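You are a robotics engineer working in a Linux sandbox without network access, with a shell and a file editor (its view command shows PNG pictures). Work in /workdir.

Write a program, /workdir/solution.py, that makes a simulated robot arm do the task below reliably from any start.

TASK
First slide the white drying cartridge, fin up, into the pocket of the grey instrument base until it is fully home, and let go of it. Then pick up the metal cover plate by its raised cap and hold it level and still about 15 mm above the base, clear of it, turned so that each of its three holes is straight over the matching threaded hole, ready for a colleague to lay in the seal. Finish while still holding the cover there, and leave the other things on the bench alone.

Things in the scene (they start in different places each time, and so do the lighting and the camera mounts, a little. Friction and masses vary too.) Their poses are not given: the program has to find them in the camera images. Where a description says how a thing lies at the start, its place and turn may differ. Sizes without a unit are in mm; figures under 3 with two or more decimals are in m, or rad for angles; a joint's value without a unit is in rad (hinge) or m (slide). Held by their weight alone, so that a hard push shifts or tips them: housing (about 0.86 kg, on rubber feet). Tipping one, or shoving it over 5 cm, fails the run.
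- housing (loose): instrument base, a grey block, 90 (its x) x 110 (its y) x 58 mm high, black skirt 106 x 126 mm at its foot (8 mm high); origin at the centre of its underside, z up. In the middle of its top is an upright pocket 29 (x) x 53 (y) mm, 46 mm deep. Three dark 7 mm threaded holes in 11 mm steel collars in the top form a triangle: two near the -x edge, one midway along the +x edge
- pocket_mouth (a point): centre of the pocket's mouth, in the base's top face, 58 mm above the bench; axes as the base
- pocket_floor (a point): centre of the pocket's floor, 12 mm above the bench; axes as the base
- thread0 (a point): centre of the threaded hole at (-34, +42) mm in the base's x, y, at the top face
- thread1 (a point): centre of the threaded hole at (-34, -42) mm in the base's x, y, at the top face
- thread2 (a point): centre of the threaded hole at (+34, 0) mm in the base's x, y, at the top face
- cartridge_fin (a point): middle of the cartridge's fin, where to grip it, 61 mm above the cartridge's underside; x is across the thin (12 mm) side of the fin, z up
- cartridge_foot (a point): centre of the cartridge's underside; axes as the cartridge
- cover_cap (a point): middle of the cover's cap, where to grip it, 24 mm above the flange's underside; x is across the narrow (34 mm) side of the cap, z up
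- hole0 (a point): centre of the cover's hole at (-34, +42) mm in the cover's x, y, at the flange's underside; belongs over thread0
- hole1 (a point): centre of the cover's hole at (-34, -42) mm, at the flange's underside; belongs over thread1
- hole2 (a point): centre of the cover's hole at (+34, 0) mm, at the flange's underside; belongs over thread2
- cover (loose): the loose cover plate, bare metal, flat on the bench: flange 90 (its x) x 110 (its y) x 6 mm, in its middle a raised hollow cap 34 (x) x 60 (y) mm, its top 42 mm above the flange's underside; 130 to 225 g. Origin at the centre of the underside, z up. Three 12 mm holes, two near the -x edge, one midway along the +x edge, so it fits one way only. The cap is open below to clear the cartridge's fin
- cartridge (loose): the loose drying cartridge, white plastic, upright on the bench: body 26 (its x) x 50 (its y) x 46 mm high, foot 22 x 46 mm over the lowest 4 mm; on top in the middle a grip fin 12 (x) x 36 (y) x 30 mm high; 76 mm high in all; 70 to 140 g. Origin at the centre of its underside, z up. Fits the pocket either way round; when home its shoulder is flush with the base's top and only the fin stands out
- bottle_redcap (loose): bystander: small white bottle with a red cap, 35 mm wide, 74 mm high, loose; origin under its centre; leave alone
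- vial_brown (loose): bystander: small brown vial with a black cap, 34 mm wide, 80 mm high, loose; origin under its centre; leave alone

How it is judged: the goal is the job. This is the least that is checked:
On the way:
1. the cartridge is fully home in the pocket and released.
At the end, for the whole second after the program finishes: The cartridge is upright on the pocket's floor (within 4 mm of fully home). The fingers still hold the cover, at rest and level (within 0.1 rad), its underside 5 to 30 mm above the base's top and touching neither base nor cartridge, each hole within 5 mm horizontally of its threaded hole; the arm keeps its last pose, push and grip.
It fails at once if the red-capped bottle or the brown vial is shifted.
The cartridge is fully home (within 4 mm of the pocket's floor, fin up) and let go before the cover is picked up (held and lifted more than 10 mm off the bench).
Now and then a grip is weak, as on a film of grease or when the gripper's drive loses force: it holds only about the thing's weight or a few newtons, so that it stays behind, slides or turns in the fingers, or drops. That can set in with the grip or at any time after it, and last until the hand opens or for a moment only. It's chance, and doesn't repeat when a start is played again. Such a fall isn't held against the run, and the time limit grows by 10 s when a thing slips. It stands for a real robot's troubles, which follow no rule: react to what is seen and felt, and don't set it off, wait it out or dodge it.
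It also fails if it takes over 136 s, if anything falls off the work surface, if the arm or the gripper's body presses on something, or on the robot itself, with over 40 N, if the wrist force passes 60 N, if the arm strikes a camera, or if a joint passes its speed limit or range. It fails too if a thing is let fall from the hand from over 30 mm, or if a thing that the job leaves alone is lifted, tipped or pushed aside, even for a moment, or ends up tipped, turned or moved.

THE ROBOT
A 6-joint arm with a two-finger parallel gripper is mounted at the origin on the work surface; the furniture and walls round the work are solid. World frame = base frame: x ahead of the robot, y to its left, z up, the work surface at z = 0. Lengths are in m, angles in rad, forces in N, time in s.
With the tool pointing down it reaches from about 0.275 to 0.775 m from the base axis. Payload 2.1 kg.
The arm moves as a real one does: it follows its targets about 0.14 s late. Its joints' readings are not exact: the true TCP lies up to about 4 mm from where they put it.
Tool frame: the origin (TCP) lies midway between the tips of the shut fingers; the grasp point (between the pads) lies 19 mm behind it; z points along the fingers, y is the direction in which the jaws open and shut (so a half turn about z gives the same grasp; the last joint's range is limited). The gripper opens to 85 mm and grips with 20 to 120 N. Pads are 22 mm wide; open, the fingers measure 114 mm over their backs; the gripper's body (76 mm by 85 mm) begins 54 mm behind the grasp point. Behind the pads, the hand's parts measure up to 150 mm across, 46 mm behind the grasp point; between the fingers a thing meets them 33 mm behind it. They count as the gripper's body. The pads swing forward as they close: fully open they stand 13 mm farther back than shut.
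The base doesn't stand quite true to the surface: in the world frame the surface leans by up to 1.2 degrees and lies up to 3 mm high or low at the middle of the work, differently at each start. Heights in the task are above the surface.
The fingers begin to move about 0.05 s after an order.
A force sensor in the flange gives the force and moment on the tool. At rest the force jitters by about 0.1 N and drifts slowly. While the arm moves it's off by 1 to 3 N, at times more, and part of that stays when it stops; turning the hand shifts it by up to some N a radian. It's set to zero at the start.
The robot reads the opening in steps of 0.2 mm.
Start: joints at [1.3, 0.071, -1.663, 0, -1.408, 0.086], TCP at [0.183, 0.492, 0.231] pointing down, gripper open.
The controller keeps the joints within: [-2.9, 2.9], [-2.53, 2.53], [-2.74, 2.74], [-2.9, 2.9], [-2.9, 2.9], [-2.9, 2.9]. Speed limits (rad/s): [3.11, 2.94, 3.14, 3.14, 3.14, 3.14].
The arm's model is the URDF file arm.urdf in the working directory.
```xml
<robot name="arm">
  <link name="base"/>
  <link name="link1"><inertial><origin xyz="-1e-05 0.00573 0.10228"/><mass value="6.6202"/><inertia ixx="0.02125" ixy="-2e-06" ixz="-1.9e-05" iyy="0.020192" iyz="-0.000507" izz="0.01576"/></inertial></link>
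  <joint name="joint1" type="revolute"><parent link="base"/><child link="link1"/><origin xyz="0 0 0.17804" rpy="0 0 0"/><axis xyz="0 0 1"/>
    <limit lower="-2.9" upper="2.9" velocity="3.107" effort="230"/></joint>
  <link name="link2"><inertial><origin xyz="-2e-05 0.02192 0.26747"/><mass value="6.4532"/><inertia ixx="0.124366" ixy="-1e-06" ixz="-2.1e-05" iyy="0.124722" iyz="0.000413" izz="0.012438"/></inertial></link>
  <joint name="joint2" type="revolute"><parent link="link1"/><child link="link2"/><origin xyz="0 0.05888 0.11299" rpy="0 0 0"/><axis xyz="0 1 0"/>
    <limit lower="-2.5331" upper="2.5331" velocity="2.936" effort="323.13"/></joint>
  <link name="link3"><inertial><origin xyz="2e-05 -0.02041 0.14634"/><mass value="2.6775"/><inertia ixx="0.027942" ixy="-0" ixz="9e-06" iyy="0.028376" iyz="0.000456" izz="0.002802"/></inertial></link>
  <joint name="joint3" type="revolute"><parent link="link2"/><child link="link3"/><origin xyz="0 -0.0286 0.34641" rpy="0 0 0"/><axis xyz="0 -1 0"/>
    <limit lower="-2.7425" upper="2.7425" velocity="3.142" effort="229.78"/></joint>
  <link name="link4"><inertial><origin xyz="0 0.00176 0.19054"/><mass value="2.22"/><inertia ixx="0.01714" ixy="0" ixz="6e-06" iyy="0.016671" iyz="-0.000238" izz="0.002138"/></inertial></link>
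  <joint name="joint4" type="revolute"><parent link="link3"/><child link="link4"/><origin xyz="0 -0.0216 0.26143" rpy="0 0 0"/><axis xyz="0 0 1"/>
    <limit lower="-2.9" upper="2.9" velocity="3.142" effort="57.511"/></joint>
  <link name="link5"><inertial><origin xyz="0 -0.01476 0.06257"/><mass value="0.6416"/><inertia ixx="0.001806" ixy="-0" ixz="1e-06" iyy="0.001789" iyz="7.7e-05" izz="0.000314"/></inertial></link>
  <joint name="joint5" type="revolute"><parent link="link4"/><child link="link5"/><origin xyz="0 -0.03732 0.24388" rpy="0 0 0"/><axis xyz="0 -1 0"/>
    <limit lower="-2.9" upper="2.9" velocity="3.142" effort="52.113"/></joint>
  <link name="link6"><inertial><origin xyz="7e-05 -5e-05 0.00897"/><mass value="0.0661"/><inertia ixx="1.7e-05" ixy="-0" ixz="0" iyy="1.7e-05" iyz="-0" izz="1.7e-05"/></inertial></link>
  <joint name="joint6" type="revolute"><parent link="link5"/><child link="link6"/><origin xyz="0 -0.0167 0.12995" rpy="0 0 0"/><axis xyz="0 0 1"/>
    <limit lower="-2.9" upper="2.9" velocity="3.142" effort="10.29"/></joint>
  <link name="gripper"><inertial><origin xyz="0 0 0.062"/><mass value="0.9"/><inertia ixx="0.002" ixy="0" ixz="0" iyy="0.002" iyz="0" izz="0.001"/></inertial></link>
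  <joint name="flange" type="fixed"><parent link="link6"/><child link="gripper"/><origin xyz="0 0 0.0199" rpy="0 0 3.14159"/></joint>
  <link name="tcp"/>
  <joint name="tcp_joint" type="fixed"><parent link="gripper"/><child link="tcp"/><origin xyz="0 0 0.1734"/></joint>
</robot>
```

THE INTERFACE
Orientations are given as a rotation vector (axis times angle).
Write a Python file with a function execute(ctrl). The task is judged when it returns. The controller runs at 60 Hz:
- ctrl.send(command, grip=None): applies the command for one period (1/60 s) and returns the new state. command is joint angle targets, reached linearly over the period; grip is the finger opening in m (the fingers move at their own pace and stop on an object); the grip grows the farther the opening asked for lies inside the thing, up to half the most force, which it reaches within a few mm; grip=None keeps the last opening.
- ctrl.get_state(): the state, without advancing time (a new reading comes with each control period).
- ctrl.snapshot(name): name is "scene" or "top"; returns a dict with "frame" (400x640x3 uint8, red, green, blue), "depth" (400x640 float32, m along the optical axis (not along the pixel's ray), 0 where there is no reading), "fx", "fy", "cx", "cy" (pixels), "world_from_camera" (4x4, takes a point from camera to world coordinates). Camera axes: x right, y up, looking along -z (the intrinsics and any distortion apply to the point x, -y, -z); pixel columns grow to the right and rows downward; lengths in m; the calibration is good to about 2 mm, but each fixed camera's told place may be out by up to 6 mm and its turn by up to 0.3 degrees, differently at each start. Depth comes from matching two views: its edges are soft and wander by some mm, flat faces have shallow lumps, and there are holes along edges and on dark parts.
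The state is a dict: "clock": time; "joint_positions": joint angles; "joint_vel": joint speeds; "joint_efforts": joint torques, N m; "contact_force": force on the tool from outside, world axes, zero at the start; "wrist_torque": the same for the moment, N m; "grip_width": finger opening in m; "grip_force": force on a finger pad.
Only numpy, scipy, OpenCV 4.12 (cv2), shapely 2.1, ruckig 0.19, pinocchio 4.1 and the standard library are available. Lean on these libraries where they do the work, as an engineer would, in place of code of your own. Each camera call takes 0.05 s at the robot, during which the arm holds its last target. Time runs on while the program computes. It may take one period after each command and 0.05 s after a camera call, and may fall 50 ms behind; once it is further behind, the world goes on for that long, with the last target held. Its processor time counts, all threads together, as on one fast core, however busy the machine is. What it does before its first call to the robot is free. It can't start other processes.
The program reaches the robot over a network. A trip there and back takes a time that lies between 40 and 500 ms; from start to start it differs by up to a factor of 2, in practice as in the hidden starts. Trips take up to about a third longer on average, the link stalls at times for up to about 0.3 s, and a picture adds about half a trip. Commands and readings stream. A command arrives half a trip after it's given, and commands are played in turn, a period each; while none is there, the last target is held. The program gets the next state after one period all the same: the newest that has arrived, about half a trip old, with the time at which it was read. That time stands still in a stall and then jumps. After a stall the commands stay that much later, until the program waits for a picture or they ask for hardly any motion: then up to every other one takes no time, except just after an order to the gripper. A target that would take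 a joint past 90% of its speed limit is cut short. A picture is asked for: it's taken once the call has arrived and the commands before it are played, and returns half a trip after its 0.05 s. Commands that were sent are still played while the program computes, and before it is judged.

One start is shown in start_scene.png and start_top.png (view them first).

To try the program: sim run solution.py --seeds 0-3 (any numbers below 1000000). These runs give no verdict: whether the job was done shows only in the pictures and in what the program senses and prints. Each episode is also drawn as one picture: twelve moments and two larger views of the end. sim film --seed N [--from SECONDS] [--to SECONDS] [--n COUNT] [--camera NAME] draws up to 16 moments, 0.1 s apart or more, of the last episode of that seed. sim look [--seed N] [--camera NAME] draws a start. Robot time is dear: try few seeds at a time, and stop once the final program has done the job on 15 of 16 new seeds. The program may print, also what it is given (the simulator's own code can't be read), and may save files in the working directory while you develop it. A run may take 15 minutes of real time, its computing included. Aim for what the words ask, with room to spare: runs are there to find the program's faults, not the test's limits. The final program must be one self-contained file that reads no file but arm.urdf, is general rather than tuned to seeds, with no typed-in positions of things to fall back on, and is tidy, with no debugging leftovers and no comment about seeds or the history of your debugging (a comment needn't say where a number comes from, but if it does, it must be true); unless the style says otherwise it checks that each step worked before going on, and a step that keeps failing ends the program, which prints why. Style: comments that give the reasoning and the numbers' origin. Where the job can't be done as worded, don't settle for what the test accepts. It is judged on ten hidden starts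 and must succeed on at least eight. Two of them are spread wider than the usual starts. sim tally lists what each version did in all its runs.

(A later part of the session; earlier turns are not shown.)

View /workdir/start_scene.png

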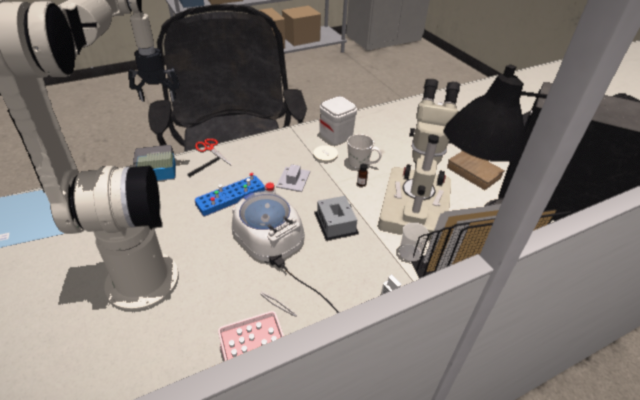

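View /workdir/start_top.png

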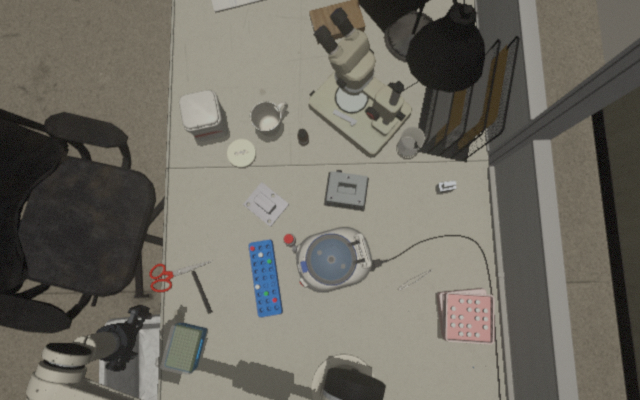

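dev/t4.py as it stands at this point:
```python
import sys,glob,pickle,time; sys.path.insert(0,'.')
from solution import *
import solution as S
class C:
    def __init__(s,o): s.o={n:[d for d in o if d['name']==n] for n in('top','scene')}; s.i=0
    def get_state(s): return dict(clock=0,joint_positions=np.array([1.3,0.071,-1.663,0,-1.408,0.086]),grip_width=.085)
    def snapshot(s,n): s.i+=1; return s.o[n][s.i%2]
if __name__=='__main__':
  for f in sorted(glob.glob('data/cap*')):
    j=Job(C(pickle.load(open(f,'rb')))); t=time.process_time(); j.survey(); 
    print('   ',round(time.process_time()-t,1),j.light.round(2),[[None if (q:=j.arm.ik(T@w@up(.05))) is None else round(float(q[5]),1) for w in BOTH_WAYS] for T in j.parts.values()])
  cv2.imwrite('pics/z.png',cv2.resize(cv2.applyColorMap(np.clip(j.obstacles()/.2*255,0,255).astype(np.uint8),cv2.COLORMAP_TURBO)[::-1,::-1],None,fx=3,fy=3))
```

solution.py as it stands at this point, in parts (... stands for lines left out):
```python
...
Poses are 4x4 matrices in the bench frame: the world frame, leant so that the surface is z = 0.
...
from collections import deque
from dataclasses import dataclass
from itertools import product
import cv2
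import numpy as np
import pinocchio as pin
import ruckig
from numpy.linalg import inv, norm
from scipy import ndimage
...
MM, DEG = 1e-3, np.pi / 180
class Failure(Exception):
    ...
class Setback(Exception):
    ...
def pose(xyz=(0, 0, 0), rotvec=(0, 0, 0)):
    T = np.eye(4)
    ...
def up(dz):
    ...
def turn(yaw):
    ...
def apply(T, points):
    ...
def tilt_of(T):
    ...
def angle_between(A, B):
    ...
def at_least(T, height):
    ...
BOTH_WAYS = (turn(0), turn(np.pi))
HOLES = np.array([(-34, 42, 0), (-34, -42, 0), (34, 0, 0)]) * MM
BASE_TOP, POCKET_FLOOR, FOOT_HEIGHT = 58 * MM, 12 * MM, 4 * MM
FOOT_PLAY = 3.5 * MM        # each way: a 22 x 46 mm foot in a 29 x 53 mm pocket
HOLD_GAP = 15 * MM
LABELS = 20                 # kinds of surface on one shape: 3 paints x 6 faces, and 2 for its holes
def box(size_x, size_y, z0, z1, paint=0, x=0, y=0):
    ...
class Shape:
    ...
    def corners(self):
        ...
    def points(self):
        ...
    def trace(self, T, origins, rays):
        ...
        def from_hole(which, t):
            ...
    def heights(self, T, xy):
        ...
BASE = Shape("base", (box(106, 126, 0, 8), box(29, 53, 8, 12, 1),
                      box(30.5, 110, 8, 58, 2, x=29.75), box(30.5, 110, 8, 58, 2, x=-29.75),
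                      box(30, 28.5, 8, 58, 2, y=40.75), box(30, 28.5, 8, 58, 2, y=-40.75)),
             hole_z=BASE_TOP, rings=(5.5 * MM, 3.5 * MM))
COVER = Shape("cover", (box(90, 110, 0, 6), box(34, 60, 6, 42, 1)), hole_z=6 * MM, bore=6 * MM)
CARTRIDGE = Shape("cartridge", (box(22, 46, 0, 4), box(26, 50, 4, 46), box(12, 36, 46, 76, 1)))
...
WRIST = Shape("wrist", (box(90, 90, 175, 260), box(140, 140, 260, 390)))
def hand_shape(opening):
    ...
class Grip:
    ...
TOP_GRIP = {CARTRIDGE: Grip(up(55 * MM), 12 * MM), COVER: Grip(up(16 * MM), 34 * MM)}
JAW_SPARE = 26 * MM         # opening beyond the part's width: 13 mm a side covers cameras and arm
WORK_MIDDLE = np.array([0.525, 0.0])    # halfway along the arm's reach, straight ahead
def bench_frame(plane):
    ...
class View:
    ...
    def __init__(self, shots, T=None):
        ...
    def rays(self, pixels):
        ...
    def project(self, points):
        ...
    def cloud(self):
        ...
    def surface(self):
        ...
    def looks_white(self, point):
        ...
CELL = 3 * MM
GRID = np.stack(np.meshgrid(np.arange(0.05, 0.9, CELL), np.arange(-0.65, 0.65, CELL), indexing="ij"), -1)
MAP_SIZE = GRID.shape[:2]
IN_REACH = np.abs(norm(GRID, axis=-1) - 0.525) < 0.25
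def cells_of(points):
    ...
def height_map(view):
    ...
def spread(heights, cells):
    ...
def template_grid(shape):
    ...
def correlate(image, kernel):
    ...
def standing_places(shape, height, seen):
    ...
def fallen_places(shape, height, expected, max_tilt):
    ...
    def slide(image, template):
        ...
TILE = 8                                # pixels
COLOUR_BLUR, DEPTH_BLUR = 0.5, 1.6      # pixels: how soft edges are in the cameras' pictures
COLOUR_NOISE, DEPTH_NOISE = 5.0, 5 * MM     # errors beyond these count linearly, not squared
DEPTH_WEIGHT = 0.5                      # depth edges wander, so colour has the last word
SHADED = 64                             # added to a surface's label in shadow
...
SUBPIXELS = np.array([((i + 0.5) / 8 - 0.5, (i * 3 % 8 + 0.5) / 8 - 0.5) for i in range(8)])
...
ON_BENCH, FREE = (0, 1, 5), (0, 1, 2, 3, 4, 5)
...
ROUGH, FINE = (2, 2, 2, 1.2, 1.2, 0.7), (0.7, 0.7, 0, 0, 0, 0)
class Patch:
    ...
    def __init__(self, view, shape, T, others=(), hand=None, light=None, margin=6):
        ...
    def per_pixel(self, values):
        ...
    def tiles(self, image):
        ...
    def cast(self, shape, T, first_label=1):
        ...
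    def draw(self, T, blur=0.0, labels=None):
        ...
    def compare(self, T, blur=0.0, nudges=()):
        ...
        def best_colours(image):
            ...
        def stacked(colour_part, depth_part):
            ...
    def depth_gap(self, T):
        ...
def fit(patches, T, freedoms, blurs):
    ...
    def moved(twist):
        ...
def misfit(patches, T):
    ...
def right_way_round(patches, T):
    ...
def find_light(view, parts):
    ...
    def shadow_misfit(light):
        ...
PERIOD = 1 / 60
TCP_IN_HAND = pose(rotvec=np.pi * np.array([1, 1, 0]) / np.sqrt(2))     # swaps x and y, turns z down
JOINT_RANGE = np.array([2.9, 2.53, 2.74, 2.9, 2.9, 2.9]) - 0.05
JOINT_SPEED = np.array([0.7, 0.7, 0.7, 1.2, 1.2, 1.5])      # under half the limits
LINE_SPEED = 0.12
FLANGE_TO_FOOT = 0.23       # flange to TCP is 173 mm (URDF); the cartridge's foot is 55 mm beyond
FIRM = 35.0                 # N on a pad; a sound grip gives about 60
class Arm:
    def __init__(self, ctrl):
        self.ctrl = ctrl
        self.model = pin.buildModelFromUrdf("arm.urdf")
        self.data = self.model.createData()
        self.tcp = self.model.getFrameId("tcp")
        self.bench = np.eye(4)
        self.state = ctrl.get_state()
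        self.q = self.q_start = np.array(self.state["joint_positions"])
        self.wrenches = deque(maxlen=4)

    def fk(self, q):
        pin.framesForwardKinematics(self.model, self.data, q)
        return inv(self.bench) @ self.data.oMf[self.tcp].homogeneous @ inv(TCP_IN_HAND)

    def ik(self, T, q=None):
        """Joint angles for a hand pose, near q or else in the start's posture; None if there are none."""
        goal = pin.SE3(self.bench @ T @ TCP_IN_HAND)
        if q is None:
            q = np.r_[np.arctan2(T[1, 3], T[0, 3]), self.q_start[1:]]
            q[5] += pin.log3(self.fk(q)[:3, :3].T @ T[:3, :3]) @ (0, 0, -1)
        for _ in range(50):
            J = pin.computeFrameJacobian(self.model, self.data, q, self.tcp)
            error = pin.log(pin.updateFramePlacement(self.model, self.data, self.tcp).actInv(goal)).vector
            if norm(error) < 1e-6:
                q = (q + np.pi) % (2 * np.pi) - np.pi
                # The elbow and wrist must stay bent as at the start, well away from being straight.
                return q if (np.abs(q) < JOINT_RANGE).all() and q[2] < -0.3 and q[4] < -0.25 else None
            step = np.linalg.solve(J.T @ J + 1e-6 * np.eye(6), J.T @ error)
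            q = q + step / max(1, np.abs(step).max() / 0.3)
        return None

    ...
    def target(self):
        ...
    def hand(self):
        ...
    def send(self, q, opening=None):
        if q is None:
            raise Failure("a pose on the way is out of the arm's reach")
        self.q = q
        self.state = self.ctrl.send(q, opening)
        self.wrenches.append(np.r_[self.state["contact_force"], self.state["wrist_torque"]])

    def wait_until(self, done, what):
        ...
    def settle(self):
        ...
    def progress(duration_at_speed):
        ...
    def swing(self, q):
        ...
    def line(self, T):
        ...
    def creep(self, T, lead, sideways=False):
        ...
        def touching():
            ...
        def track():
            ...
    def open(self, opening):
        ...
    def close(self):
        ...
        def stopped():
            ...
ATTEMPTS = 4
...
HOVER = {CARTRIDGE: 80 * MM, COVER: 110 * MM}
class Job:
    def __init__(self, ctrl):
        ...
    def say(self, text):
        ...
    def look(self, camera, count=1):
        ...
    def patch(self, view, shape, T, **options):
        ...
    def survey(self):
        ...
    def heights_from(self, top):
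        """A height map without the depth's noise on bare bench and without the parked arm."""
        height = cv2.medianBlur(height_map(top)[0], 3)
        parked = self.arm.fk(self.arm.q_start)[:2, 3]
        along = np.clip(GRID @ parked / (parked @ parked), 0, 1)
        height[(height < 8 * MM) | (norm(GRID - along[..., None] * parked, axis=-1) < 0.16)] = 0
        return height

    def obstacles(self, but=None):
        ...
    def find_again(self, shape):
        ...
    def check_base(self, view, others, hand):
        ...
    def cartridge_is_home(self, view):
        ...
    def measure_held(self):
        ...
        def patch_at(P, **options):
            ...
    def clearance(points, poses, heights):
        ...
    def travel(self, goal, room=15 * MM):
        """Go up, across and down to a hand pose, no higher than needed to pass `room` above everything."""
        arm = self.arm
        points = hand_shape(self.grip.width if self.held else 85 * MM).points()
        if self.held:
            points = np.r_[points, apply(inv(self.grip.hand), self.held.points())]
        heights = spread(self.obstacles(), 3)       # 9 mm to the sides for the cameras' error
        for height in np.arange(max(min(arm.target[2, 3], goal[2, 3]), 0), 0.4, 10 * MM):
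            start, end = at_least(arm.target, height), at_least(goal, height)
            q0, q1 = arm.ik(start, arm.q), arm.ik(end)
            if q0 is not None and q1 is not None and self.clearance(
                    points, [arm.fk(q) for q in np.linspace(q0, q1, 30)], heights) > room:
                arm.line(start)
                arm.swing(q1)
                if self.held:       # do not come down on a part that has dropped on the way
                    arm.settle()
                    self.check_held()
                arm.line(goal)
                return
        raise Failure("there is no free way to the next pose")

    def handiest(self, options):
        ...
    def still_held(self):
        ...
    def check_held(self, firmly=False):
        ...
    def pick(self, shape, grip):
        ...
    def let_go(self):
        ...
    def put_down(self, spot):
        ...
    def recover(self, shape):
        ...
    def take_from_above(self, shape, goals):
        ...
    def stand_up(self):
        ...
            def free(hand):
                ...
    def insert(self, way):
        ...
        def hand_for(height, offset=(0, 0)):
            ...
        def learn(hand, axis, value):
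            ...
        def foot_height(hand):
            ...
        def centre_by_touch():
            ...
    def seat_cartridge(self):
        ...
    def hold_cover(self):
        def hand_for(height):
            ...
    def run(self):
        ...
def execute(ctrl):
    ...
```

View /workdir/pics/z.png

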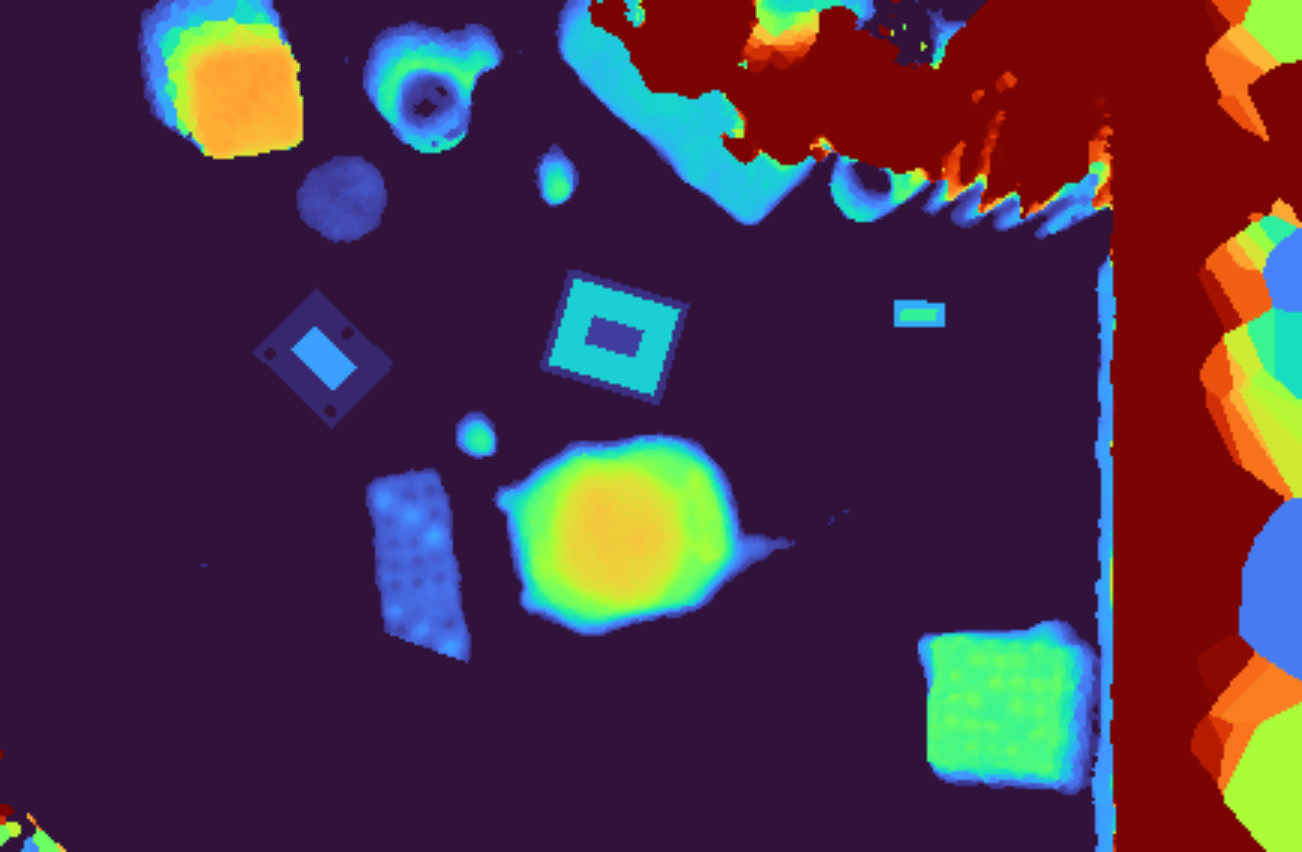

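```bash
cd /workdir; python - <<'E'
s=open('solution.py').read()
s=s.replace("""            error = pin.log(pin.updateFramePlacement(self.model, self.data, self.tcp).actInv(goal)).vector
""","""            pin.framesForwardKinematics(self.model, self.data, q)
            error = pin.log(self.data.oMf[self.tcp].actInv(goal)).vector
""")
s=s.replace("""        height[(height < 8 * MM) | (norm(GRID - along[..., None] * parked, axis=-1) < 0.16)] = 0
""","""        from_arm = norm(GRID - along[..., None] * parked, axis=-1)
        height[(height < 8 * MM) | (from_arm < 0.12) | (from_arm < 0.25) & (height > 0.15)] = 0
""")
s=s.replace("hand_shape(self.grip.width if self.held else 85 * MM).points()","hand_shape(self.grip.width if self.held else arm.opening).points()")
s=s.replace("""        self.wrenches = deque(maxlen=4)
""","""        self.opening = self.state["grip_width"]     # as last ordered
        self.wrenches = deque(maxlen=4)
""")
s=s.replace("""        self.q = q
""","""        self.q, self.opening = q, self.opening if opening is None else opening
""")
open('solution.py','w').write(s)
E
cat > dev/t5.py <<'E'
import sys,glob,pickle,time; sys.path.insert(0,'.'); sys.path.insert(0,'dev')
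from t4 import *
class K(C):
    q=np.array([1.3,0.071,-1.663,0,-1.408,0.086]); t=0; w=.085; job=None; part=.012
    def get_state(s): return dict(clock=s.t,joint_positions=s.q,joint_vel=np.zeros(6),contact_force=np.zeros(3),wrist_torque=np.zeros(3),grip_width=s.w,grip_force=60*(s.w==s.part))
    def send(s,q,g=None):
        assert np.abs(q-s.q).max()*60<2.0, np.abs(q-s.q)*60
        s.q=q; s.t+=1/60
        if g is not None: s.w=max(g,s.part)
        return s.get_state()
sw=Arm.swing
def swing(a,q): print('     swing z %.0f -> %.0f'%(a.target[2,3]*1e3,a.fk(q)[2,3]*1e3),'q6 %.1f'%q[5],end=''); sw(a,q)
Arm.swing=swing
if __name__=='__main__':
  for f in sorted(glob.glob('data/cap*')):
    k=K(pickle.load(open(f,'rb'))); j=Job(k); j.survey(); j.say=lambda t:None; B=j.parts[BASE]
    j.take_from_above(CARTRIDGE,[B@w@up(.08) for w in BOTH_WAYS]); j.arm.line(up(-.068)@j.arm.target); j.let_go(); j.arm.line(up(.03)@j.arm.target); j.parts[CARTRIDGE]=B@up(.012); k.part=.034
    j.take_from_above(COVER,[B@up(.11)]); print('  t',round(k.t))
E
OMP_NUM_THREADS=1 python dev/t5.py
```

```text
  0.0 s  found base at 544, 77 mm, -16 deg, cover at 532, -349 mm, -55 deg, cartridge at 486, 247 mm, 144 deg
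     swing z 225 -> 105 q6 -0.4     swing z 125 -> 135 q6 -1.1     swing z 147 -> 66 q6 -1.1     swing z 96 -> 126 q6 -1.1  t 17
  0.0 s  found base at 577, 45 mm, 3 deg, cover at 478, -254 mm, -17 deg, cartridge at 506, 242 mm, 158 deg
     swing z 237 -> 105 q6 -0.6     swing z 125 -> 135 q6 -1.5     swing z 147 -> 66 q6 -1.7     swing z 106 -> 126 q6 -1.5  t 17
  0.0 s  found base at 553, -25 mm, 18 deg, cover at 573, -286 mm, 12 deg, cartridge at 590, 350 mm, 3 deg
     swing z 225 -> 105 q6 -1.0     swing z 95 -> 135 q6 -1.8     swing z 147 -> 66 q6 -2.2     swing z 96 -> 126 q6 -1.8  t 16
  0.0 s  found base at 529, -112 mm, -20 deg, cover at 514, -280 mm, 14 deg, cartridge at 513, 218 mm, 118 deg
     swing z 221 -> 105 q6 -0.0     swing z 115 -> 135 q6 -1.4     swing z 147 -> 66 q6 -2.2     swing z 116 -> 126 q6 -1.4  t 17
  0.0 s  found base at 521, -49 mm, -19 deg, cover at 500, 263 mm, -24 deg, cartridge at 615, -254 mm, 22 deg
     swing z 238 -> 105 q6 0.9     swing z 105 -> 135 q6 1.9     swing z 147 -> 66 q6 2.6     swing z 106 -> 126 q6 1.9  t 18
  0.0 s  found base at 580, 132 mm, -13 deg, cover at 454, -176 mm, -45 deg, cartridge at 589, 371 mm, 171 deg
     swing z 242 -> 105 q6 -0.8     swing z 115 -> 135 q6 -1.0     swing z 147 -> 66 q6 -1.1     swing z 96 -> 126 q6 -1.0  t 17
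  0.0 s  found base at 590, 164 mm, -10 deg, cover at 476, -221 mm, -34 deg, cartridge at 535, 336 mm, 12 deg
     swing z 225 -> 105 q6 -1.2     swing z 125 -> 135 q6 -1.1     swing z 147 -> 66 q6 -1.3     swing z 86 -> 126 q6 -1.1  t 17
  0.0 s  found base at 531, -114 mm, -14 deg, cover at 503, -272 mm, 16 deg, cartridge at 416, 371 mm, 171 deg
     swing z 220 -> 105 q6 -0.6     swing z 95 -> 135 q6 -1.5     swing z 147 -> 66 q6 -2.3     swing z 116 -> 126 q6 -1.5  t 16
  0.0 s  found base at 546, -115 mm, 15 deg, cover at 553, 199 mm, -6 deg, cartridge at 615, -309 mm, 144 deg
     swing z 237 -> 155 q6 -1.3     swing z 145 -> 145 q6 -1.9     swing z 147 -> 66 q6 -1.0     swing z 106 -> 126 q6 -1.9  t 20
  0.0 s  found base at 578, -13 mm, -18 deg, cover at 570, 340 mm, -15 deg, cartridge at 509, -123 mm, 32 deg
     swing z 223 -> 105 q6 0.8     swing z 125 -> 135 q6 1.9     swing z 147 -> 66 q6 2.4     swing z 96 -> 126 q6 1.9  t 18
  0.0 s  found base at 573, 17 mm, -5 deg, cover at 485, 283 mm, 21 deg, cartridge at 446, -394 mm, -3 deg
     swing z 224 -> 105 q6 1.0     swing z 95 -> 135 q6 1.8     swing z 147 -> 66 q6 1.8     swing z 106 -> 126 q6 1.8  t 18
  0.0 s  found base at 582, -34 mm, -6 deg, cover at 513, -215 mm, 38 deg, cartridge at 488, 209 mm, 28 deg
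     swing z 234 -> 105 q6 1.6     swing z 115 -> 135 q6 1.7     swing z 147 -> 66 q6 0.6     swing z 116 -> 126 q6 1.7  t 17
  0.0 s  found base at 575, 47 mm, -17 deg, cover at 509, 336 mm, 22 deg, cartridge at 415, -337 mm, 4 deg
     swing z 234 -> 105 q6 0.9     swing z 105 -> 135 q6 2.0     swing z 147 -> 66 q6 1.8     swing z 106 -> 126 q6 2.0  t 19
  0.0 s  found base at 533, 148 mm, -18 deg, cover at 544, 331 mm, -0 deg, cartridge at 521, -133 mm, -10 deg
     swing z 230 -> 105 q6 1.6     swing z 125 -> 135 q6 2.2     swing z 147 -> 66 q6 2.2     swing z 106 -> 126 q6 2.2  t 17
  0.0 s  found base at 589, 61 mm, 1 deg, cover at 489, 261 mm, 38 deg, cartridge at 403, -325 mm, 137 deg
     swing z 240 -> 105 q6 -1.4     swing z 95 -> 135 q6 -1.4     swing z 147 -> 66 q6 -1.6     swing z 106 -> 126 q6 -1.4  t 18
  0.0 s  found base at 564, 36 mm, -17 deg, cover at 542, 327 mm, -44 deg, cartridge at 586, -269 mm, -2 deg
     swing z 225 -> 105 q6 1.3     swing z 115 -> 135 q6 2.0     swing z 147 -> 66 q6 -0.2     swing z 106 -> 126 q6 -1.1  t 19
```

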